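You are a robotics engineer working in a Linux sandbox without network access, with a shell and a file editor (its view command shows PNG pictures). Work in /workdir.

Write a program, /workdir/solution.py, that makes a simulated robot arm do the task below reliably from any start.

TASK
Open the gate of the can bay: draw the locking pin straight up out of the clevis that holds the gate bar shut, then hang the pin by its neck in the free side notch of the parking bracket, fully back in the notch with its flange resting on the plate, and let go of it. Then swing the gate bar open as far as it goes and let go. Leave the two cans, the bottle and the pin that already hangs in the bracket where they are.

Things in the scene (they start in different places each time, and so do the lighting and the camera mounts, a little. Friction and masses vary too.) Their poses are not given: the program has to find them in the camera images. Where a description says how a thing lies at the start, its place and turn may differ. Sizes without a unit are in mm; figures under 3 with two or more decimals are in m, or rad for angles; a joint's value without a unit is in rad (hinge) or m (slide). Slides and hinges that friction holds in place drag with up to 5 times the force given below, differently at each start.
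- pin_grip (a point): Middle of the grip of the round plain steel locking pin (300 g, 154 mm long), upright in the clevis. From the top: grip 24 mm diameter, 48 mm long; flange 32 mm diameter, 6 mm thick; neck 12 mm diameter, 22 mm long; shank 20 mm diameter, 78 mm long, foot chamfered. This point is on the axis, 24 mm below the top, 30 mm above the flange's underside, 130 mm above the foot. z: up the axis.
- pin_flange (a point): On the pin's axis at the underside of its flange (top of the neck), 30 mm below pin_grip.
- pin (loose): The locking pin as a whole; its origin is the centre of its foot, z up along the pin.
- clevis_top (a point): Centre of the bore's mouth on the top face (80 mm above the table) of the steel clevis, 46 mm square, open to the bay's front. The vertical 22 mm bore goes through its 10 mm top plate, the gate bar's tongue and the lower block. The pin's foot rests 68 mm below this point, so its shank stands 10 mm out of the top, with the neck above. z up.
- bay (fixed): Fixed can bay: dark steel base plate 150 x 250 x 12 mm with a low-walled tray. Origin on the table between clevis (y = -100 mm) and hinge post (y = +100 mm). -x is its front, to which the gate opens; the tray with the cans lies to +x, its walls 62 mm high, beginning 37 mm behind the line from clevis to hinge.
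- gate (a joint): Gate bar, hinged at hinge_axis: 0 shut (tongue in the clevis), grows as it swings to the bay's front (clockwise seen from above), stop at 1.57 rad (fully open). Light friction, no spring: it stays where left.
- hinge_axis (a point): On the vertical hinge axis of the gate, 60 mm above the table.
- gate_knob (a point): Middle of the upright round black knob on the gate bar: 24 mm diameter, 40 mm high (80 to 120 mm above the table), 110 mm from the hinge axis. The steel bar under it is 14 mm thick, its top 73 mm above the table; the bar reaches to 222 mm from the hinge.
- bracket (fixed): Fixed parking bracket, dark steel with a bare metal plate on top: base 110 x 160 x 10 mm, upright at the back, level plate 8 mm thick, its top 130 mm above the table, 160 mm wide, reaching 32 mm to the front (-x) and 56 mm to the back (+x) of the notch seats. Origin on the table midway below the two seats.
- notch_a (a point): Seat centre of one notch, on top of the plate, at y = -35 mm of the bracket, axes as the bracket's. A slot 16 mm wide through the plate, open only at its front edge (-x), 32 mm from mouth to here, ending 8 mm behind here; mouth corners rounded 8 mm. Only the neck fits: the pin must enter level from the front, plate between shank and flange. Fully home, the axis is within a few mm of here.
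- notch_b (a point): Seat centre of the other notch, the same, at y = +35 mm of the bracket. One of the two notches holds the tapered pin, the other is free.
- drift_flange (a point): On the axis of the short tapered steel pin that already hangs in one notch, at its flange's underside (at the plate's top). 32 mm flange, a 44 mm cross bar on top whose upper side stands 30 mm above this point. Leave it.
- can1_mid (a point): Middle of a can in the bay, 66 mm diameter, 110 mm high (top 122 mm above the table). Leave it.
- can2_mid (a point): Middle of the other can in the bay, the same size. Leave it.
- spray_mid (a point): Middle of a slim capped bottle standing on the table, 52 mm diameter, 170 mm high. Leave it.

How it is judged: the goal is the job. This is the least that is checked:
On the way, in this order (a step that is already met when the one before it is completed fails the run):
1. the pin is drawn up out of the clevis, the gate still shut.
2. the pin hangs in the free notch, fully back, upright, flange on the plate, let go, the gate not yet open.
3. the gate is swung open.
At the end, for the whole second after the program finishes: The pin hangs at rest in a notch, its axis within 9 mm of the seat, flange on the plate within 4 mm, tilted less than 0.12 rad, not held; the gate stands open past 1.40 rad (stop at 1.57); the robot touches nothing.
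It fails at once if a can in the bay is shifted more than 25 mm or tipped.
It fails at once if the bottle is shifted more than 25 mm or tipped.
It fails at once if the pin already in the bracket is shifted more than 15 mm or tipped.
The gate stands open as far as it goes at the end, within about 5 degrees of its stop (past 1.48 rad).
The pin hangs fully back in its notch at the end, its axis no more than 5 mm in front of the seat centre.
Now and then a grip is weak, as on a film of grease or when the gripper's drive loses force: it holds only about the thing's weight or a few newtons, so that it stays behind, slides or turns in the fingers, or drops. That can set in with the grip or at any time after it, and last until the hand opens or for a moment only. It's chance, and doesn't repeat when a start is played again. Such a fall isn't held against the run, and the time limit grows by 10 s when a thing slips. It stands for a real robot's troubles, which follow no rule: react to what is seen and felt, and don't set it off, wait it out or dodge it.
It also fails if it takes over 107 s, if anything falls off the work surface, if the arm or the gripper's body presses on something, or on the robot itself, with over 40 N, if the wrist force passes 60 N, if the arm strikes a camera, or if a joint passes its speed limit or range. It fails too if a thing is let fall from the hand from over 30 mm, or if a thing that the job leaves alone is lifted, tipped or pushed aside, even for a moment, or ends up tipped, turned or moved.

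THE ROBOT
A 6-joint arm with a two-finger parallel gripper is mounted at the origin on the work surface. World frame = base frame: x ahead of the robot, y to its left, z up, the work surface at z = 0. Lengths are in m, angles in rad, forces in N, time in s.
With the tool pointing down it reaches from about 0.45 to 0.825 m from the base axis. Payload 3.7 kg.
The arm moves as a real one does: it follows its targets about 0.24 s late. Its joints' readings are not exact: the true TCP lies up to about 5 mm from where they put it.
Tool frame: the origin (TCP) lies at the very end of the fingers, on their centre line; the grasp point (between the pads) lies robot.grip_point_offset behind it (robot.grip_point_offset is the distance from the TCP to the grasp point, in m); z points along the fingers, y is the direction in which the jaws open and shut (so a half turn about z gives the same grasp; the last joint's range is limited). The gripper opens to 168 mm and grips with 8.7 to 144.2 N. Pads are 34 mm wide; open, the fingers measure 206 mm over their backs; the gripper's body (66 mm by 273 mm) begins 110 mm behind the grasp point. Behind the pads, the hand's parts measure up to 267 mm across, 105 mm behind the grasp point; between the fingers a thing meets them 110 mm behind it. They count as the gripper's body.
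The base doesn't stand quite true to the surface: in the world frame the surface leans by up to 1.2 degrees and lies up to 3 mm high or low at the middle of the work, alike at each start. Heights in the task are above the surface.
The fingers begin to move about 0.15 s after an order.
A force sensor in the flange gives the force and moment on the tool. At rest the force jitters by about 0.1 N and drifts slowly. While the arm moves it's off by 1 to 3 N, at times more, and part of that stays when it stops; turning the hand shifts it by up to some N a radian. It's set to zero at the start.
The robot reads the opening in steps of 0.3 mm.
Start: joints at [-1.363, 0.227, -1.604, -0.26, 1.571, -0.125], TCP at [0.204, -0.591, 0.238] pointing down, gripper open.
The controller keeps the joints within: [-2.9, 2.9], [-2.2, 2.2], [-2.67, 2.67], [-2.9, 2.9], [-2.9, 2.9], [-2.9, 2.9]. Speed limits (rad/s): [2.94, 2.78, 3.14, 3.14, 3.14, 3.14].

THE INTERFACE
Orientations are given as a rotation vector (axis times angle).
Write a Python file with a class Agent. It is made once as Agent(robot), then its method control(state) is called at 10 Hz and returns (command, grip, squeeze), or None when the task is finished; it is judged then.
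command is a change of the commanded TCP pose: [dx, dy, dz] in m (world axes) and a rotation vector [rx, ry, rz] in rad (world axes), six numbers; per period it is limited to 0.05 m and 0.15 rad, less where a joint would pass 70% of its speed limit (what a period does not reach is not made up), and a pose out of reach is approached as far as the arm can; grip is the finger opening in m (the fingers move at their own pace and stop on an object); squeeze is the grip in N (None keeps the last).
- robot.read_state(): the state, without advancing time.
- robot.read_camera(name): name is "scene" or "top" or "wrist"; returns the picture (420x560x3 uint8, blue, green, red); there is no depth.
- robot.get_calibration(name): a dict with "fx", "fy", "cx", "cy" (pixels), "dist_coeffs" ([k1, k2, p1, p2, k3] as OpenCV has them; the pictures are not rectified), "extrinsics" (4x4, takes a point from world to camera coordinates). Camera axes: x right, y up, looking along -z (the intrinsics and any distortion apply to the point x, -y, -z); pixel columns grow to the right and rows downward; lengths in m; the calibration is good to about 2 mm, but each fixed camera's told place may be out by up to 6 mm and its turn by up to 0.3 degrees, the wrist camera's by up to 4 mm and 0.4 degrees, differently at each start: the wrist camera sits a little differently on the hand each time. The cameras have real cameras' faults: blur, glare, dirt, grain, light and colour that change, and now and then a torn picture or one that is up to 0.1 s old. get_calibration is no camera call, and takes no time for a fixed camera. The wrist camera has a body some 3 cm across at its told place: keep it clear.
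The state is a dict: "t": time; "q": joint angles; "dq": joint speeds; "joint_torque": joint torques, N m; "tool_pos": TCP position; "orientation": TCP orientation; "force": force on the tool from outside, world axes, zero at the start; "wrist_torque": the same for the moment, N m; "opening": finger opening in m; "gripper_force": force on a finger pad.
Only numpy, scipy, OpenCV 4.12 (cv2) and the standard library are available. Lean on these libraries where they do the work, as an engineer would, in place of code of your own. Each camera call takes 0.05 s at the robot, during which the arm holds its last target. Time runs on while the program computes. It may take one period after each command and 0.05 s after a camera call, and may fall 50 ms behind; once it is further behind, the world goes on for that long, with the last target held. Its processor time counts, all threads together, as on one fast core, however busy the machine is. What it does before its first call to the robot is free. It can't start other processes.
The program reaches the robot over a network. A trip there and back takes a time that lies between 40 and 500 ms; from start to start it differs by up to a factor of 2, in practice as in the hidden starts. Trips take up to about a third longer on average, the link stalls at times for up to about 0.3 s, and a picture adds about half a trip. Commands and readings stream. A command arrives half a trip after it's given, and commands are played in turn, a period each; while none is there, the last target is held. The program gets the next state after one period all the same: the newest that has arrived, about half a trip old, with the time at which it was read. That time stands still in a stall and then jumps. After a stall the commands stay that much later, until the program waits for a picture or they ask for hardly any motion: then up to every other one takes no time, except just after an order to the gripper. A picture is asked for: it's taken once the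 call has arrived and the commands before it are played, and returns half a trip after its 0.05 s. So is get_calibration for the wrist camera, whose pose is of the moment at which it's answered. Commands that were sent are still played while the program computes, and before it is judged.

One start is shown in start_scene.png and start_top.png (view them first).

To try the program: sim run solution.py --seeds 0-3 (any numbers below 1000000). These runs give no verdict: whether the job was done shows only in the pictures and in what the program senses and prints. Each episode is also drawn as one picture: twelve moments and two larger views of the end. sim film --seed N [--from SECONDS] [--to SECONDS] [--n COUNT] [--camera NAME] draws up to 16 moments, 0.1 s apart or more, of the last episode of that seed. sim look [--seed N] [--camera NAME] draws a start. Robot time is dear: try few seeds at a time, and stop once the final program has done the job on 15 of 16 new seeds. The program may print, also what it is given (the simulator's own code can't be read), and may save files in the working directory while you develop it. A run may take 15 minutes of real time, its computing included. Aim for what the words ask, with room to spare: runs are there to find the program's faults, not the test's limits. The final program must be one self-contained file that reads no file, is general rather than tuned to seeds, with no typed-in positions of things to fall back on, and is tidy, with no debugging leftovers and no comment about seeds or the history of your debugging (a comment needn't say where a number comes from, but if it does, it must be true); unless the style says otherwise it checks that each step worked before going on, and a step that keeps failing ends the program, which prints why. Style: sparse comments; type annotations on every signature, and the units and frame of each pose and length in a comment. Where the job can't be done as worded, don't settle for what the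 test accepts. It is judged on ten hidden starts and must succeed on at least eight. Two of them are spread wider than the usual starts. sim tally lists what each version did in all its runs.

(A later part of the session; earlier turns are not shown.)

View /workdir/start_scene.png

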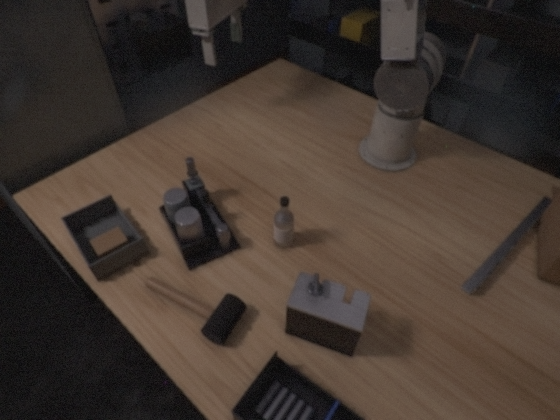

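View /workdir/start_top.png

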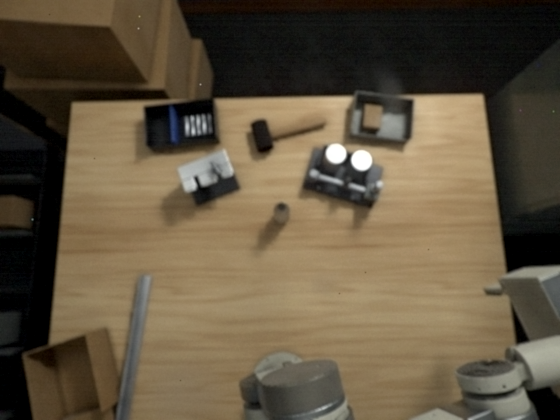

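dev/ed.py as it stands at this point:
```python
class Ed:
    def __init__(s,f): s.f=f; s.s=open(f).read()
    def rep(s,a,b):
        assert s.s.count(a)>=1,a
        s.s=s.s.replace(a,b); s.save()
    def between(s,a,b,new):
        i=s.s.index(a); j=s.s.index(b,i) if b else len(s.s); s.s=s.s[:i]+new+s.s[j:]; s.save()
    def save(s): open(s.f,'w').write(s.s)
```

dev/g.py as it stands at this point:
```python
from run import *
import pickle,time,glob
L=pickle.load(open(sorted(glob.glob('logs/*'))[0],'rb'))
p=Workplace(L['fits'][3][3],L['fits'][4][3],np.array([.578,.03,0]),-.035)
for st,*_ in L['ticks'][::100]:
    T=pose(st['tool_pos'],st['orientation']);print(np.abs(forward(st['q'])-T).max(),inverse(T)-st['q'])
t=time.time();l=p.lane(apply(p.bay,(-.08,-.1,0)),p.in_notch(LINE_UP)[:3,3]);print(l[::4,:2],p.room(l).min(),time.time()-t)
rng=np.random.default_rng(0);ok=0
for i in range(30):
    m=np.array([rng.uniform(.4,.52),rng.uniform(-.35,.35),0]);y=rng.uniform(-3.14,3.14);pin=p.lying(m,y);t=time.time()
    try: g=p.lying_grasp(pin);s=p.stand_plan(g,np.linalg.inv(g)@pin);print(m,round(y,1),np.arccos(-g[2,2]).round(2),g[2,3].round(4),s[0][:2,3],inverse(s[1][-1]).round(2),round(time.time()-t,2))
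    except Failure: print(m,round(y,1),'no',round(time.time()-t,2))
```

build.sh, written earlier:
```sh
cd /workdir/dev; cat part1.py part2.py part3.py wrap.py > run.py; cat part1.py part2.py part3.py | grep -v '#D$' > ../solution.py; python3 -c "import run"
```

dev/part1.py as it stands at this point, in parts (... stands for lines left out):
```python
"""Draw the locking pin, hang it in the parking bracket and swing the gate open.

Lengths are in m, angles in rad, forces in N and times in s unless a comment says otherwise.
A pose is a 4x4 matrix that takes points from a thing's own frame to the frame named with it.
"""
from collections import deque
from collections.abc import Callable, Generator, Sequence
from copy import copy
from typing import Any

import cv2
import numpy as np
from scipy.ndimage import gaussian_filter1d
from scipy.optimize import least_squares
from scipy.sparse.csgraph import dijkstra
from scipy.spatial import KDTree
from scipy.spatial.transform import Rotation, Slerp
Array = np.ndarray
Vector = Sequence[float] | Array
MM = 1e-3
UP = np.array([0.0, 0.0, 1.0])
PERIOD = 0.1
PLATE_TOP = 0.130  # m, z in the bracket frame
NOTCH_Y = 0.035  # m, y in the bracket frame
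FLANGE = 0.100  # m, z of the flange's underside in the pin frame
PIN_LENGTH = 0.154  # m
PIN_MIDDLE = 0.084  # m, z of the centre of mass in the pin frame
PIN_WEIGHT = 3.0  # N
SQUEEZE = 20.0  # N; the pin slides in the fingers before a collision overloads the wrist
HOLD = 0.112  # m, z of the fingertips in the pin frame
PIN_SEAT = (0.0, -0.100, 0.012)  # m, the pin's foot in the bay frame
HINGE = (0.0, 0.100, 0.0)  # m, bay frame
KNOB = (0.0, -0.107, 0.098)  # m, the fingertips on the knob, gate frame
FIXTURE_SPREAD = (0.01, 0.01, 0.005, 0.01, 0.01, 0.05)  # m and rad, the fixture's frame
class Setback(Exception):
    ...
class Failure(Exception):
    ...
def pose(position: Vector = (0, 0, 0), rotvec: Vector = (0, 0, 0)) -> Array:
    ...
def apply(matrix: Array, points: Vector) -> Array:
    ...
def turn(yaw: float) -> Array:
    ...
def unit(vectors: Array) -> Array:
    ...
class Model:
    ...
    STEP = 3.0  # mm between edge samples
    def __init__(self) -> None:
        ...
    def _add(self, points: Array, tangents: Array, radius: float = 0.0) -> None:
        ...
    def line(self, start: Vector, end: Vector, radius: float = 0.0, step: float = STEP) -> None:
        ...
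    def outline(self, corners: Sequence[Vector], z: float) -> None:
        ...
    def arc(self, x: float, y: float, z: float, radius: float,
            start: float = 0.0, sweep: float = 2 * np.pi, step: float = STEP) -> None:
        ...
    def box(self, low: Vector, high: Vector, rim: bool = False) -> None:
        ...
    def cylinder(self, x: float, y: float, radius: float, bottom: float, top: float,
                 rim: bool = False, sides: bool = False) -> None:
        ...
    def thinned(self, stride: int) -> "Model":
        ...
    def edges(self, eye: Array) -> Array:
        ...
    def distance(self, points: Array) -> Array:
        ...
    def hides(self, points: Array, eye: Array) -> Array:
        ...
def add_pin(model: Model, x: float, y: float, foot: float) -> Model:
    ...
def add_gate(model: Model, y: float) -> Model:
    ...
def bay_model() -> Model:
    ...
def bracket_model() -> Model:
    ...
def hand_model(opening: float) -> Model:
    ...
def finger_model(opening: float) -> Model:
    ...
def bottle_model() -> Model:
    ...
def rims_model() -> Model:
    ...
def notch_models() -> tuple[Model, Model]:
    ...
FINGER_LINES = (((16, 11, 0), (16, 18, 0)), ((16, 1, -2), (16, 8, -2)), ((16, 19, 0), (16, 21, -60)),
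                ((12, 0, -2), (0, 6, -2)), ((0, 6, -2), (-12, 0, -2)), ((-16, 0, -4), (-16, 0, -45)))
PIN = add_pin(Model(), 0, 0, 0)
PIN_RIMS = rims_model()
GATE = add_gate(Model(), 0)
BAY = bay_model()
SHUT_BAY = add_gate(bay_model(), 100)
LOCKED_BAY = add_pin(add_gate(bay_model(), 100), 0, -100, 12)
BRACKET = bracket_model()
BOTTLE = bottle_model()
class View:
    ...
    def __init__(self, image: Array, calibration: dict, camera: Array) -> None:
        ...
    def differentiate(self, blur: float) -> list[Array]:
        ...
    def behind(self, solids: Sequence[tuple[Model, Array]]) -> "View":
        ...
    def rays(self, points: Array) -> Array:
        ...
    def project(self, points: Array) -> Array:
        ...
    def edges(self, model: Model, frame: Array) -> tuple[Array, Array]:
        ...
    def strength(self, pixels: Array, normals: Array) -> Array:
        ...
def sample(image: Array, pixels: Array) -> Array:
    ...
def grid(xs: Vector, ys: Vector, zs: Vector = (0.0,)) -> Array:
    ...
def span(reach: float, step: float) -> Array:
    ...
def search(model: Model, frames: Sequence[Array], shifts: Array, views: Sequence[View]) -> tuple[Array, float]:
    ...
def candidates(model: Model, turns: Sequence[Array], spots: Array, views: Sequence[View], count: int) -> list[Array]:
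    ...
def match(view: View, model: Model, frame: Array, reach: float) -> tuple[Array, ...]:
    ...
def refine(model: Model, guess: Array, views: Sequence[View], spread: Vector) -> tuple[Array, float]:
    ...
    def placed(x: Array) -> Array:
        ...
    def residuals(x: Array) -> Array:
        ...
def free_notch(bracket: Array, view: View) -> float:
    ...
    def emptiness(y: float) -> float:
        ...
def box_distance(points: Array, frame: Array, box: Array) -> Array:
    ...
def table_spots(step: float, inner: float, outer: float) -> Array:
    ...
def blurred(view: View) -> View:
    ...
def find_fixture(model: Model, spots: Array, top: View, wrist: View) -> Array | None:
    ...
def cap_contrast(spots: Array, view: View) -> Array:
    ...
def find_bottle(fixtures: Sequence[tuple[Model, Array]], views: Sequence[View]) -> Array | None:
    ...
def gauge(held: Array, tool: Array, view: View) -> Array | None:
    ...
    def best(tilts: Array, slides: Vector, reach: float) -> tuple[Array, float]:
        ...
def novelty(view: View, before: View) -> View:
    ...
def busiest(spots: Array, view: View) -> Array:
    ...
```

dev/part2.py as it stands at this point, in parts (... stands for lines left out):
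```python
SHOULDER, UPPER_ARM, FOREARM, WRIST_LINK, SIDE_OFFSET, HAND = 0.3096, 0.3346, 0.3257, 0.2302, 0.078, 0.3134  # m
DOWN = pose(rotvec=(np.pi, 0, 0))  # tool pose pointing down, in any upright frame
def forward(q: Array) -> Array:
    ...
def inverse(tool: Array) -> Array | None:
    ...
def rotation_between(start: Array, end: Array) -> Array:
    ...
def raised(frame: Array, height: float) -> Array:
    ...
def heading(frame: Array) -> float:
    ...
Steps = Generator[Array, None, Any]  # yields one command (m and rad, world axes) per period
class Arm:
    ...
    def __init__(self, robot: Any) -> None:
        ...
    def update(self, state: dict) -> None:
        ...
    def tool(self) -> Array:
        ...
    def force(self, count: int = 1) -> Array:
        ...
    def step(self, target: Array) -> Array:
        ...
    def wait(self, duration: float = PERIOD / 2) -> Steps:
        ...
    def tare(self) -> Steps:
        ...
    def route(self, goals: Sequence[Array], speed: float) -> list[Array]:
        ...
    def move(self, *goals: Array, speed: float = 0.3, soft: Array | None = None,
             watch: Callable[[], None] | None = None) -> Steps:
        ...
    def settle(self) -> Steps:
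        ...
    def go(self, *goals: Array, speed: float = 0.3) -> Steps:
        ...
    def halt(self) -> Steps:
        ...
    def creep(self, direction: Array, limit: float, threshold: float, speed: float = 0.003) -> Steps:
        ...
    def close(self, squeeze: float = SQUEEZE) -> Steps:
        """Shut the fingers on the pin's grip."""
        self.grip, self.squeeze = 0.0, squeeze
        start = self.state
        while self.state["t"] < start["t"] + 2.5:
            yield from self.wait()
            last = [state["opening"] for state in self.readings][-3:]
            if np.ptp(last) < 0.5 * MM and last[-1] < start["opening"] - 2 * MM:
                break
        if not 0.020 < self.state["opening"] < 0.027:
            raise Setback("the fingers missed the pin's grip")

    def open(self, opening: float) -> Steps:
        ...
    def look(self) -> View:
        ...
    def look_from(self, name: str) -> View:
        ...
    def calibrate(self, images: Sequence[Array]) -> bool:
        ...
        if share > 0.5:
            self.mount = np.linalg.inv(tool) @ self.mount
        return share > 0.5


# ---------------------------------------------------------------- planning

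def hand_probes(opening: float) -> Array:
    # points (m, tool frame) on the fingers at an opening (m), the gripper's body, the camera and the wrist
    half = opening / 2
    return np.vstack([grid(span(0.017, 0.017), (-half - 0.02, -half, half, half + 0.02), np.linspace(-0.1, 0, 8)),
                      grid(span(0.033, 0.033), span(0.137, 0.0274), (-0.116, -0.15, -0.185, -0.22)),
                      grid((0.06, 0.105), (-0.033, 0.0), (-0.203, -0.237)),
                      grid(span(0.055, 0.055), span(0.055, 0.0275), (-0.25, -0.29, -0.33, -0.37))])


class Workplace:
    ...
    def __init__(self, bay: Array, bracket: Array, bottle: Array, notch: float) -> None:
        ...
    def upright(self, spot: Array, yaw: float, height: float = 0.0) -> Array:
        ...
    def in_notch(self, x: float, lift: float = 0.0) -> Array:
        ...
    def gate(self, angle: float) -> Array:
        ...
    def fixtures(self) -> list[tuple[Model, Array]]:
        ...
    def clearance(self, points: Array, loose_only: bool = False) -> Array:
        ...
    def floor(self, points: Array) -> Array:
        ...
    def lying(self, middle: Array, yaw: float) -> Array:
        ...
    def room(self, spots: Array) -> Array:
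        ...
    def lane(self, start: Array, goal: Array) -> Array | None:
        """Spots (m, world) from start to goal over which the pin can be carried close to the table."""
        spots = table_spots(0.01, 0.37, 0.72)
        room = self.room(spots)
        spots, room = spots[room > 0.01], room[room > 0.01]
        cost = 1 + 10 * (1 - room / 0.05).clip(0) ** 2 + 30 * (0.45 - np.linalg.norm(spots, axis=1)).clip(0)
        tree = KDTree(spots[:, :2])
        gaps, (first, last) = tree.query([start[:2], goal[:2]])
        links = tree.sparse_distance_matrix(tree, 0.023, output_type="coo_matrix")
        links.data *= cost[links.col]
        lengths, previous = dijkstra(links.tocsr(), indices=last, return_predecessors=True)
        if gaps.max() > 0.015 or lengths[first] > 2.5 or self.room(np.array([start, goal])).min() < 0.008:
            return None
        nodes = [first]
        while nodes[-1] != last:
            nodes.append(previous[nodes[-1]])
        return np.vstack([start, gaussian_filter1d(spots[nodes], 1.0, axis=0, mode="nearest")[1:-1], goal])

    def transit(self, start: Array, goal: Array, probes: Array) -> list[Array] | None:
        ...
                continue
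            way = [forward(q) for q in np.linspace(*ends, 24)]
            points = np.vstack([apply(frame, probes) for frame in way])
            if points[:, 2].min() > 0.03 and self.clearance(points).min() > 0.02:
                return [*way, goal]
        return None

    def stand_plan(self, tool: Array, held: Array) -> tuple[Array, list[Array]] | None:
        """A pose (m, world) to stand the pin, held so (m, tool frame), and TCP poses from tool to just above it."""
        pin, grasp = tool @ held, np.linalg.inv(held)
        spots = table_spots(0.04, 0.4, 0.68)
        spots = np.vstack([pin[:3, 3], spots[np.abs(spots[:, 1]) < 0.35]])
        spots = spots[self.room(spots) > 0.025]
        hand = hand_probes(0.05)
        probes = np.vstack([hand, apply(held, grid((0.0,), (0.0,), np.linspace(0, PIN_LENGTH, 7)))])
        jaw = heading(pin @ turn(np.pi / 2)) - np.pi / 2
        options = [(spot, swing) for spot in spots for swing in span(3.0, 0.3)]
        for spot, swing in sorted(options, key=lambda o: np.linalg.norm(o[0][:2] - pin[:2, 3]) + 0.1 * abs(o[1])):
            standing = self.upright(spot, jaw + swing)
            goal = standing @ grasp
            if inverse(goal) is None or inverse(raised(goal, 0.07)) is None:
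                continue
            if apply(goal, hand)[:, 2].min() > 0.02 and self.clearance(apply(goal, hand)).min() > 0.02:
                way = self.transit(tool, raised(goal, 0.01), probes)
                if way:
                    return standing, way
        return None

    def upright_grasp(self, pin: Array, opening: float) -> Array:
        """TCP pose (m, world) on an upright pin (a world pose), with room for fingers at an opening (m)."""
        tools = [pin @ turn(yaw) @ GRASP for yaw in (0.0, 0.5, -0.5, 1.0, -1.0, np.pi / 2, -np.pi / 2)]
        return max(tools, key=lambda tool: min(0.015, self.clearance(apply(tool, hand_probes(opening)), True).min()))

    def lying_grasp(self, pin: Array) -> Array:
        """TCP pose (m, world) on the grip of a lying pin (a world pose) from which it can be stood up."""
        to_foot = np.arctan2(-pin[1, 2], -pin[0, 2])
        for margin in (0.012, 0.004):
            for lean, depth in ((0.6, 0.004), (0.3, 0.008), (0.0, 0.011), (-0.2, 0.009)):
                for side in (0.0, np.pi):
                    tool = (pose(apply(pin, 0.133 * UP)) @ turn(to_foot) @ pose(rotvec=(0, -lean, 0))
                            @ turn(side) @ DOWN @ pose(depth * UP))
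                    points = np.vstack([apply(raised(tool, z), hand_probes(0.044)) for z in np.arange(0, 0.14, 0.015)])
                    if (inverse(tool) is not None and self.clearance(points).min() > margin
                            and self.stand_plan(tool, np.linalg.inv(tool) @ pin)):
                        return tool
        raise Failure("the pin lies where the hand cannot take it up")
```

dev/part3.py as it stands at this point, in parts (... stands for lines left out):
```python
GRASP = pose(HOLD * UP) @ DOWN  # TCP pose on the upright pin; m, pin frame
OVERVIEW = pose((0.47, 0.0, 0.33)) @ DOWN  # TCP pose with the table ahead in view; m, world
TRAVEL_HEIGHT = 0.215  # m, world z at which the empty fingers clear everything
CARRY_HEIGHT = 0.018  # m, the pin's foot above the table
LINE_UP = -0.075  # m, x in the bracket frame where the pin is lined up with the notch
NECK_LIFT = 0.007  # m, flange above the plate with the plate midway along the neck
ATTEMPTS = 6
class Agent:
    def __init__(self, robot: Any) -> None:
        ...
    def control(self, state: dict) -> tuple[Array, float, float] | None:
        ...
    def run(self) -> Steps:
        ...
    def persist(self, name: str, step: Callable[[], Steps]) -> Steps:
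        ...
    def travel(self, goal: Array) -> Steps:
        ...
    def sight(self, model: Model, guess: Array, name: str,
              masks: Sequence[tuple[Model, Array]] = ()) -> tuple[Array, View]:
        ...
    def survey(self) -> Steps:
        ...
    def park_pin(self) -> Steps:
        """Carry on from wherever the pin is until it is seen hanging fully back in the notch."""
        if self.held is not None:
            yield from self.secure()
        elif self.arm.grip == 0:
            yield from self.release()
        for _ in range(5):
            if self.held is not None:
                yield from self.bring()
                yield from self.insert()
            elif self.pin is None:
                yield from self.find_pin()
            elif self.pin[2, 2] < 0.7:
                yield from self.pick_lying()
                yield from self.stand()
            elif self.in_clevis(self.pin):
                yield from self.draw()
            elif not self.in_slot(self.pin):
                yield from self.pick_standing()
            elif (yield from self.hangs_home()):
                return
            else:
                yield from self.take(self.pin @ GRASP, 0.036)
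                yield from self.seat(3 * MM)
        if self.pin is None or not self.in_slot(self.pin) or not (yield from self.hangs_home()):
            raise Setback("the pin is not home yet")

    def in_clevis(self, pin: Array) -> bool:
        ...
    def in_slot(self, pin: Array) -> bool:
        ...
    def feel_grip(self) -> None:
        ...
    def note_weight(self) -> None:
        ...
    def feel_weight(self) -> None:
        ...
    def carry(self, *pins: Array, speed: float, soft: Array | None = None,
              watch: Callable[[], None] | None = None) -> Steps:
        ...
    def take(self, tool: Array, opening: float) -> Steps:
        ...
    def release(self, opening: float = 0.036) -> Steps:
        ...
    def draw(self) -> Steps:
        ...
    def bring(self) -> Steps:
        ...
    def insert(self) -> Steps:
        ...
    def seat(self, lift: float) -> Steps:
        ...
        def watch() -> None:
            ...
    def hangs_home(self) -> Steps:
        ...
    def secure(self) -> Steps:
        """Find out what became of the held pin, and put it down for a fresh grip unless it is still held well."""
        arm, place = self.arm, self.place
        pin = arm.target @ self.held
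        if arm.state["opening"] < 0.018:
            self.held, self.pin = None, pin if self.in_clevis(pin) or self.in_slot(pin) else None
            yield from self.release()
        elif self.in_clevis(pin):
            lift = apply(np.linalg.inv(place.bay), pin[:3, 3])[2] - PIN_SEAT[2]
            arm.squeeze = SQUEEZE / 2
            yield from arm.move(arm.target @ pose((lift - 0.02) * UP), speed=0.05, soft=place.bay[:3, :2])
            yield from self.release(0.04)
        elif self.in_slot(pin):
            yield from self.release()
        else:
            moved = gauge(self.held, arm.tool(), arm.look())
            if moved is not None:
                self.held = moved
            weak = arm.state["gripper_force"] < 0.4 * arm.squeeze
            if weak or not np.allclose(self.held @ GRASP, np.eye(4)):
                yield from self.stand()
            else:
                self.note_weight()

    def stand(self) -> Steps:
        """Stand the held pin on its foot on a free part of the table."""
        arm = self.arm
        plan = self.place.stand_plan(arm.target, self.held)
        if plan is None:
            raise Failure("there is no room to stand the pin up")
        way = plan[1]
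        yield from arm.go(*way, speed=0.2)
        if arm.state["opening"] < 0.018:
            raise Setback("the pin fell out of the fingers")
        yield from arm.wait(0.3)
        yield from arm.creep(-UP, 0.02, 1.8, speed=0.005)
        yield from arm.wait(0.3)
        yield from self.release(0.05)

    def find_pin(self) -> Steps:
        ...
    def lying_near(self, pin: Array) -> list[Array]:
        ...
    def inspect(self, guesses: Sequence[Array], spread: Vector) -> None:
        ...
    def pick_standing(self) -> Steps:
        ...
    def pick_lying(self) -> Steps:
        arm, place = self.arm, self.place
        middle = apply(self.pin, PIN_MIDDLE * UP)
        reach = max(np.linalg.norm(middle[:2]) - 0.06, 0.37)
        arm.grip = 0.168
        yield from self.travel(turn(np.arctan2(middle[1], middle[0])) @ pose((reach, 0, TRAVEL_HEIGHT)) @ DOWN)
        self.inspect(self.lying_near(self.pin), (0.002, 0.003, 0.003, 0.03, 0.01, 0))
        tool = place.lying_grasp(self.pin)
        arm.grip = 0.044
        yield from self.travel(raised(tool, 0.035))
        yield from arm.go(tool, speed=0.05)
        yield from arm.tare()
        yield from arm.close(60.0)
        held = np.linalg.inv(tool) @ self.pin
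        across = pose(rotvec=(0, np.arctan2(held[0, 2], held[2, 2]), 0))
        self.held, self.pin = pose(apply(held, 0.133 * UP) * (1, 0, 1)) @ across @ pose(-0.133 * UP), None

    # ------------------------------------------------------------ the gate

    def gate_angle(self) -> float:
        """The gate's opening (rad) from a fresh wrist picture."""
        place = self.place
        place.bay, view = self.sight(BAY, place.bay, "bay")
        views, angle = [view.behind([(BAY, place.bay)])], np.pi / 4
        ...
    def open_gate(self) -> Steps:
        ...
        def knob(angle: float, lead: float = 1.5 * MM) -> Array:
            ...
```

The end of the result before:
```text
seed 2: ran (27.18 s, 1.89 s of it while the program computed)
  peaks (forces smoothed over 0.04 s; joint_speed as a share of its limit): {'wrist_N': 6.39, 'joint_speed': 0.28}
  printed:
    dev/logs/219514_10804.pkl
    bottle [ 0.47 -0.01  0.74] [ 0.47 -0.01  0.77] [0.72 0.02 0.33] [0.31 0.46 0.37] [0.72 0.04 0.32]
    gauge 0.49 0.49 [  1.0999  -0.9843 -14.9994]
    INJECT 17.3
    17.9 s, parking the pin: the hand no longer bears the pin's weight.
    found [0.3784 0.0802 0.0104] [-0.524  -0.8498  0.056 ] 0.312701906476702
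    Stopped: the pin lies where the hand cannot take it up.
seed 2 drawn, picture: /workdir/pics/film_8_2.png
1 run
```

```bash
cd /workdir/dev; python3 show.py fits -; python3 show.py views -; python3 show.py ticks - 16.5 20
```

View /workdir/dev/s.png

```text
4.2 other [-1.7 -0.1 -0.1] [ 2.6  0.0 -0.0] 1.0
4.2 LOCKED_BAY [560.5 234.5   3.0] [71.9 -0.9 -4.0] 0.84
4.2 BRACKET [ 558.0 -131.8    1.7] [-407.8   -3.3   -2.5] 0.96
8.1 LOCKED_BAY [559.9 238.2   0.7] [65.4 -5.9  6.0] 0.84
25.4 PIN [377.5  73.4   9.8] [-1602.0  -562.3  1505.7] 0.5
16.5 persist/park_pin/bring/carry/move [496.6 133.2 211.5] e [-15.1  -4.3 -81.0] F [-1.2 -0.1  0.4] o 23.4 20
16.6 persist/park_pin/bring/carry/move [491.5 133.0 198.3] e [-24.9 -13.7 -67.9] F [-1.0  0.8 -2.0] o 23.4 20
16.7 persist/park_pin/bring/carry/move [489.2 132.8 182.9] e [-37.5 -23.1 -52.5] F [-0.9  0.2 -2.5] o 23.4 20
16.8 persist/park_pin/bring/carry/move [488.1 132.7 168.1] e [-51.3 -32.7 -37.7] F [ 0.4  0.0 -2.7] o 23.4 20
16.8 persist/park_pin/bring/carry/move [488.1 132.7 168.1] e [-66.6 -41.8 -37.7] F [ 0.4  0.0 -2.7] o 23.4 20
17.0 persist/park_pin/bring/carry/move [477.9 128.2 137.5] e [-71.4 -46.8  -7.1] F [ 0.8  0.6 -5.8] o 23.4 20
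17.1 persist/park_pin/bring/carry/move [470.7 122.8 132.9] e [-77.3 -53.4  -2.5] F [-0.4  0.7 -3.4] o 23.4 20
17.2 persist/park_pin/bring/carry/move [465.6 118.5 132.6] e [-82.2 -63.7  -2.2] F [ 2.0  1.9 -2.1] o 23.4 20
17.3 persist/park_pin/bring/carry/move [455.0 111.7 131.4] e [-78.7 -73.1  -1.0] F [ 1.3  1.9 -2.2] o 23.4 20
17.4 persist/park_pin/bring/carry/move [443.4 104.0 131.7] e [-71.6 -82.6  -1.3] F [ 0.5  1.6 -3.0] o 23.4 20
17.5 persist/park_pin/bring/carry/move [430.7  95.7 132.2] e [-60.8 -92.0  -1.8] F [ 0.9  0.5 -3.1] o 23.4 20
17.6 persist/park_pin/bring/carry/move [415.4  85.2 132.7] e [-45.8 -99.2  -2.2] F [ 0.5  0.8 -1.8] o 23.4 20
17.7 persist/park_pin/bring/carry/move [401.5  72.8 133.0] e [ -31.1 -104.6   -2.5] F [-0.6  0.9 -3.0] o 23.4 20
17.8 persist/park_pin/bring/carry/move [391.1  59.3 133.3] e [ -15.3 -107.9   -2.7] F [0.4 1.1 1.2] o 25.2 0
17.9 persist/halt/wait [383.7  44.0 133.9] e [ -7.9 -92.5  -3.3] F [-0.2  0.1  1.2] o 32.8 0
18.0 persist/halt/wait [378.2  27.5 133.9] e [ -2.4 -76.0  -3.3] F [-0.9 -0.5  1.8] o 33.7 0
18.1 persist/halt/wait [375.0  10.3 133.8] e [  0.8 -58.8  -3.2] F [0.2 1.2 0.7] o 34.0 0
18.2 persist/halt/wait [373.7  -5.8 133.7] e [  2.1 -42.8  -3.1] F [0.2 0.1 0.8] o 34.0 0
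18.3 persist/halt/wait [373.3 -24.4 133.0] e [  2.5 -24.2  -2.4] F [0.6 0.2 1.3] o 34.0 0
18.4 persist/halt/wait [374.5 -38.1 132.3] e [  1.3 -10.5  -1.7] F [-0.1 -1.4  0.9] o 32.2 0
18.5 persist/halt/wait [374.9 -44.1 131.3] e [ 0.9 -4.4 -0.7] F [ 0.6 -0.1  0.2] o 20.7 0
18.6 persist/halt/wait [375.3 -46.3 130.8] e [ 0.5 -2.3 -0.2] F [-0.2  0.4  0.7] o 5.8 0
18.7 persist/halt/wait [375.7 -47.0 130.9] e [ 0.1 -1.5 -0.4] F [0.2 0.6 1.2] o 0.6 0
18.8 persist/park_pin/secure/release/open/wait [375.9 -47.6 131.0] e [-0.1 -1.0 -0.5] F [0.2 0.9 1.2] o 0.6 0
18.9 persist/park_pin/secure/release/open/wait [375.9 -48.0 131.0] e [-0.1 -0.6 -0.4] F [0.1 0.8 0.9] o 0.6 0
19.0 persist/park_pin/secure/release/open/wait [375.9 -48.2 130.9] e [-0.1 -0.4 -0.3] F [0.0 1.3 1.0] o 0.6 0
19.0 persist/park_pin/secure/release/open/wait [375.9 -48.2 130.9] e [-0.1 -0.4 -0.3] F [0.0 1.3 1.0] o 0.6 0
19.2 persist/park_pin/secure/release/open/wait [375.9 -48.6 130.8] e [-0.0  0.0 -0.2] F [-0.3  1.0  1.1] o 0.9 0
19.3 persist/park_pin/secure/release/open/wait [375.8 -48.7 130.7] e [-0.0  0.1 -0.2] F [-0.1  1.1  1.1] o 13.7 0
19.4 persist/park_pin/secure/release/open/wait [375.8 -48.7 130.7] e [-0.0  0.1 -0.1] F [-0.0  1.2  1.2] o 26.1 0
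19.5 persist/park_pin/secure/release/move [375.8 -48.7 130.7] e [-0.0  0.1  0.4] F [0.1 1.1 1.0] o 35.3 0
19.6 persist/park_pin/secure/release/move [375.8 -48.7 130.7] e [-0.0  0.2  2.9] F [-0.1  1.1  0.9] o 35.9 0
19.7 persist/park_pin/secure/release/move [375.8 -48.7 130.7] e [-0.0  0.2  8.3] F [-0.0  1.0  0.8] o 35.9 0
19.8 persist/park_pin/secure/release/move [375.8 -48.7 130.7] e [-0.0  0.2 16.7] F [-0.1  1.0  0.9] o 35.9 0
19.9 persist/park_pin/secure/release/move [376.0 -48.8 130.9] e [-0.2  0.2 26.8] F [-0.2  1.1  0.7] o 35.9 0
```

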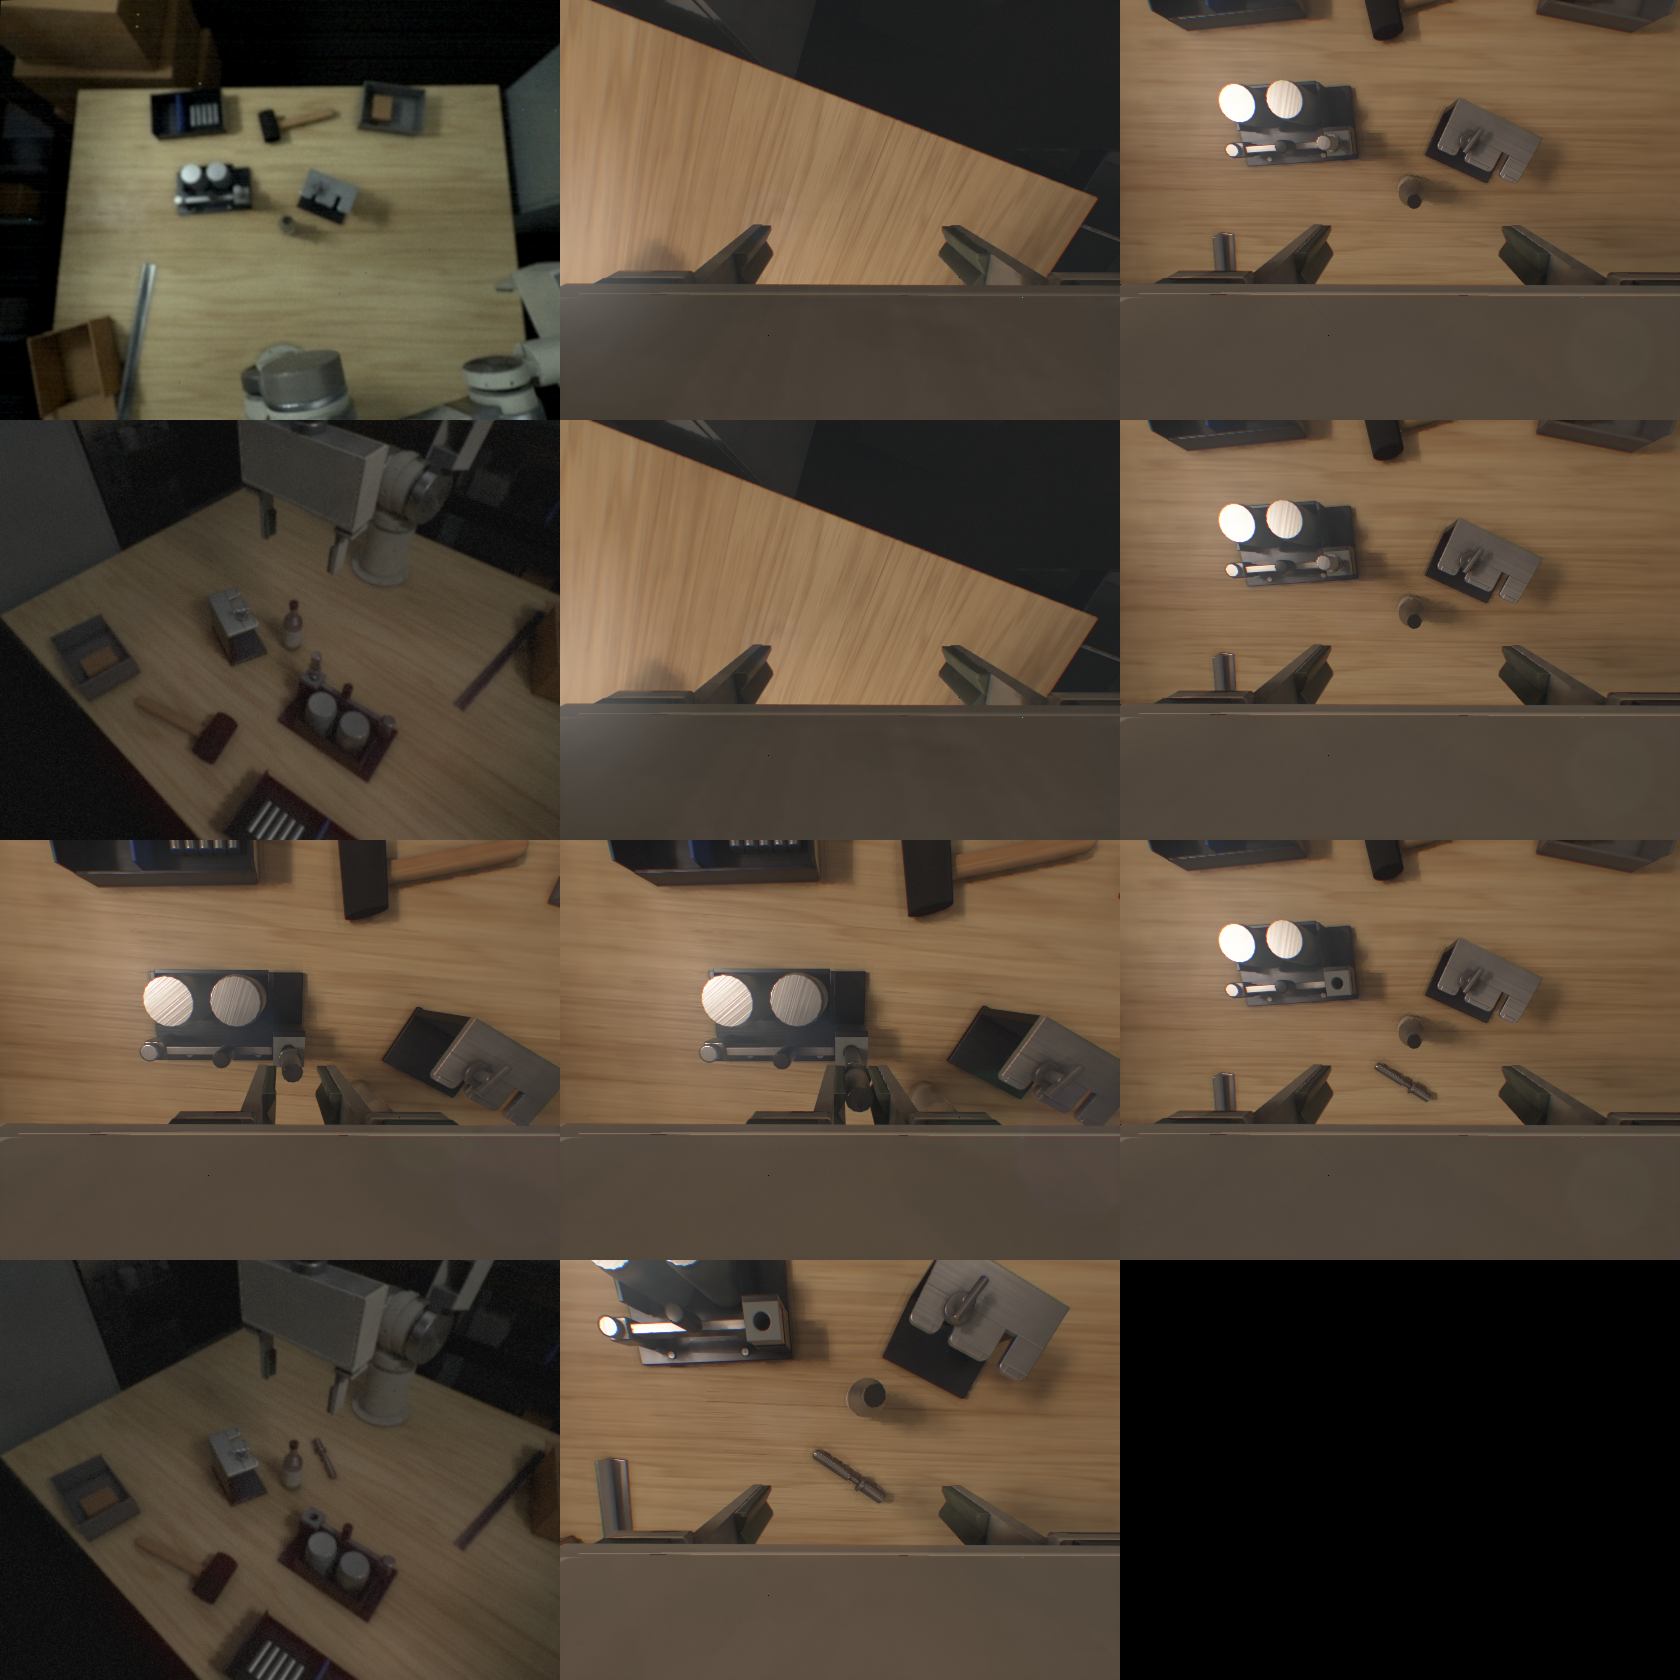

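```bash
cd /workdir/dev; python3 - <<'E'
from ed import Ed
e=Ed('part1.py')
e.rep("from copy import copy\n","from copy import copy\nfrom itertools import product\n")
e.rep("Callable, Generator, Sequence","Callable, Generator, Iterator, Sequence")
e.rep("HOLD = ","EMPTY = 0.017  # m, an opening below which the fingers hold neither grip nor shank\nHOLD = ")
e=Ed('part2.py')
e.rep("if not 0.020 <","if not EMPTY <");e.rep("missed the pin's grip","missed the pin");e.rep("on the pin's grip.","on the pin with squeeze (N).")
e.rep("30 * (0.45 - np","50 * (0.48 - np")
e.between("    def stand_plan","    def upright_grasp",'''    def way_to(self, tool: Array, held: Array, pin: Array) -> list[Array] | None:
        """TCP poses (m, world) from tool that bring the pin, held so (m, tool frame), just above a world pose."""
        goal = pin @ np.linalg.inv(held)
        if inverse(goal) is None or inverse(raised(goal, 0.07)) is None:
            return None
        hand = hand_probes(0.05)
        if apply(goal, hand[hand[:, 2] < -0.11])[:, 2].min() < 0.02 or self.clearance(apply(goal, hand)).min() < 0.02:
            return None
        axis = apply(held, grid((0.0,), (0.0,), np.linspace(0, PIN_LENGTH, 7)))
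        return self.transit(tool, raised(goal, 0.008), np.vstack([hand, axis]))

    def stand_plan(self, tool: Array, held: Array) -> list[Array] | None:
        """TCP poses (m, world) from tool to stand the pin, held so (m, tool frame), on the nearest free spot."""
        if held[2, 2] > 0.0:
            return None
        pin, spots = tool @ held, table_spots(0.04, 0.4, 0.68)
        spots = np.vstack([pin[:3, 3], spots[np.abs(spots[:, 1]) < 0.35]])
        spots = spots[(self.room(spots) > 0.025) & (np.linalg.norm(spots[:, :2], axis=1) > 0.365)]
        yaw = heading(pin @ turn(np.pi / 2)) - np.pi / 2
        for spot, swing in sorted(product(spots, span(3.0, 0.3)),
                                  key=lambda each: np.hypot(*(each[0][:2] - pin[:2, 3])) + 0.1 * abs(each[1])):
            if way := self.way_to(tool, held, self.upright(spot, yaw + swing)):
                return way
        return None

    def lay_plan(self, tool: Array, held: Array) -> list[Array] | None:
        """TCP poses (m, world) from tool to lay the pin, held so (m, tool frame), where it can be stood up."""
        spots = table_spots(0.04, 0.44, 0.6)
        spots = spots[np.abs(spots[:, 1]) < 0.3]
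        roll = turn(np.arctan2(*-(tool @ held)[2, 1::-1]))
        for spot, yaw in product(spots[np.argsort(-self.room(spots))[:4]], (0.0, 0.8, -0.8, 1.6, -1.6)):
            pin = self.lying(spot, np.arctan2(spot[1], spot[0]) + yaw)
            way = self.way_to(tool, held, pin @ roll.T)
            if way and any(self.stand_plan(*grasp) for grasp in self.lying_grasps(pin)):
                return way
        return None

''')
e.between("    def lying_grasp(",None,'''    def lying_grasps(self, pin: Array) -> Iterator[tuple[Array, Array]]:
        """Grasps of a lying pin (a world pose): the TCP's pose (m, world) and the pin's (m, tool frame)."""
        hand, level = hand_probes(LYING_OPENING), pin @ turn(np.arctan2(*-pin[2, 1::-1]))
        for margin, lean, roll, along, side in product((0.012, 0.004), (0.6, 0.9, 0.3, 0.0, -0.35, -0.7),
                                                       (0.0, 0.25, -0.25), (0.133, 0.056, 0.03), (0.0, np.pi)):
            centre = (level @ pose(along * UP) @ turn(roll) @ pose(rotvec=(0, lean - np.pi / 2, 0))
                      @ turn(np.pi + side) @ DOWN)
            tips = apply(centre, hand[hand[:, 2] == 0])
            spare = (tips[:, 2] - self.floor(tips)).min() - self.upright(centre[:3, 3], 0.0, 3 * MM)[2, 3]
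            depth = min(0.011, spare / -centre[2, 2])
            tool = centre @ pose(depth * UP)
            if depth + 0.01 * np.tan(abs(lean)) < 4 * MM or inverse(tool) is None:
                continue
            if all(self.clearance(apply(raised(tool, z), hand)).min() > margin for z in np.arange(0.004, 0.13, 0.02)):
                yield tool, np.linalg.inv(tool) @ level @ turn(roll)

    def lying_grasp(self, pin: Array) -> tuple[Array, Array]:
        """One of lying_grasps from which the pin can be stood up, or else laid in a better place."""
        for plan in (self.stand_plan, self.lay_plan):
            for grasp in islice(self.lying_grasps(pin), 8):
                if plan(*grasp):
                    return grasp
        raise Failure("the pin lies where the hand cannot take it up")
''')
Ed('part1.py').rep("import product","import islice, product")
e.rep("def hand_probes","LYING_OPENING = 0.038  # m\n\n\ndef hand_probes")
e=Ed('part3.py')
e.rep("< 0.018:","< EMPTY:")
e.between("    def stand(","        if arm.state[\"opening\"] < EMPTY:\n            raise Setback(\"the pin fell out of the fingers\")\n        yield from arm.wait",'''    def put_down(self) -> Steps:
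        """Stand the held pin on a free part of the table, or lay it there if this grasp cannot stand it."""
        arm, place = self.arm, self.place
        way = place.stand_plan(arm.target, self.held) or place.lay_plan(arm.target, self.held)
        if way is None:
            raise Failure("there is no room to put the pin down")
        yield from arm.go(*way, speed=0.25)
''')
e.rep("self.stand()","self.put_down()")
e.between("        tool = place.lying_grasp","    # ------------------------------------------------------------ the gate",'''        tool, held = place.lying_grasp(self.pin)
        arm.grip = LYING_OPENING
        yield from self.travel(raised(tool, 0.03))
        yield from arm.go(tool, speed=0.05)
        yield from arm.tare()
        yield from arm.close(3 * SQUEEZE)
        self.held, self.pin = held, None

''')
e.rep('''(0.002, 0.003, 0.003, 0.03, 0.01, 0))
''','''(0.001, 0.003, 0.003, 0.03, 0.003, 0))
''')
E
sh build.sh; cat > g.py <<'E'
from run import *
import pickle,time,glob,collections
rng=np.random.default_rng(0);C=collections.Counter();T=[]
for f in sorted(glob.glob('logs/*')):
    L=pickle.load(open(f,'rb'))
    if not L.get('place'): continue
    p=Workplace(**L['place']);l=p.lane(apply(p.bay,(-.08,-.1,0)),p.in_notch(LINE_UP)[:3,3])
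    if l is None: print('no lane');continue
    n=0
    while n<14:
        s=l[rng.integers(len(l))]*(1,1,0);y=rng.uniform(-3.14,3.14);m=s+.06*turn(y)[:3,0];pin=p.lying(m,y)
        if '10804' in f and n==0: pin=L['fits'][-1][3]
        if p.clearance(apply(pin,grid((0,),(0,),np.linspace(0,.154,12)))).min()<.009: continue
        n+=1;t=time.time()
        try:
            g=p.lying_grasp(pin);T.append(time.time()-t);k='stand' if p.stand_plan(*g) else 'lay'
            assert np.allclose((g[0]@g[1])[:,2:],pin[:,2:])
        except Failure: k='no';print('no',m[:2],round(y,1))
        if '10804' in f and n==1: print('case',k)
        C[k]+=1
print(C,np.percentile(T,[50,90,100]))
E
python3 g.py; python3 show.py fits - >/dev/null
```

View /workdir/dev/t.png

```text
no lane
no [0.4512 0.3944] 0.9
no [ 0.2903 -0.1872] 2.1
no [0.6372 0.0214] 2.4
case no
no [ 0.6234 -0.005 ] -0.8
Counter({'stand': 33, 'lay': 5, 'no': 4}) [0.1404 1.1273 2.6209]
```

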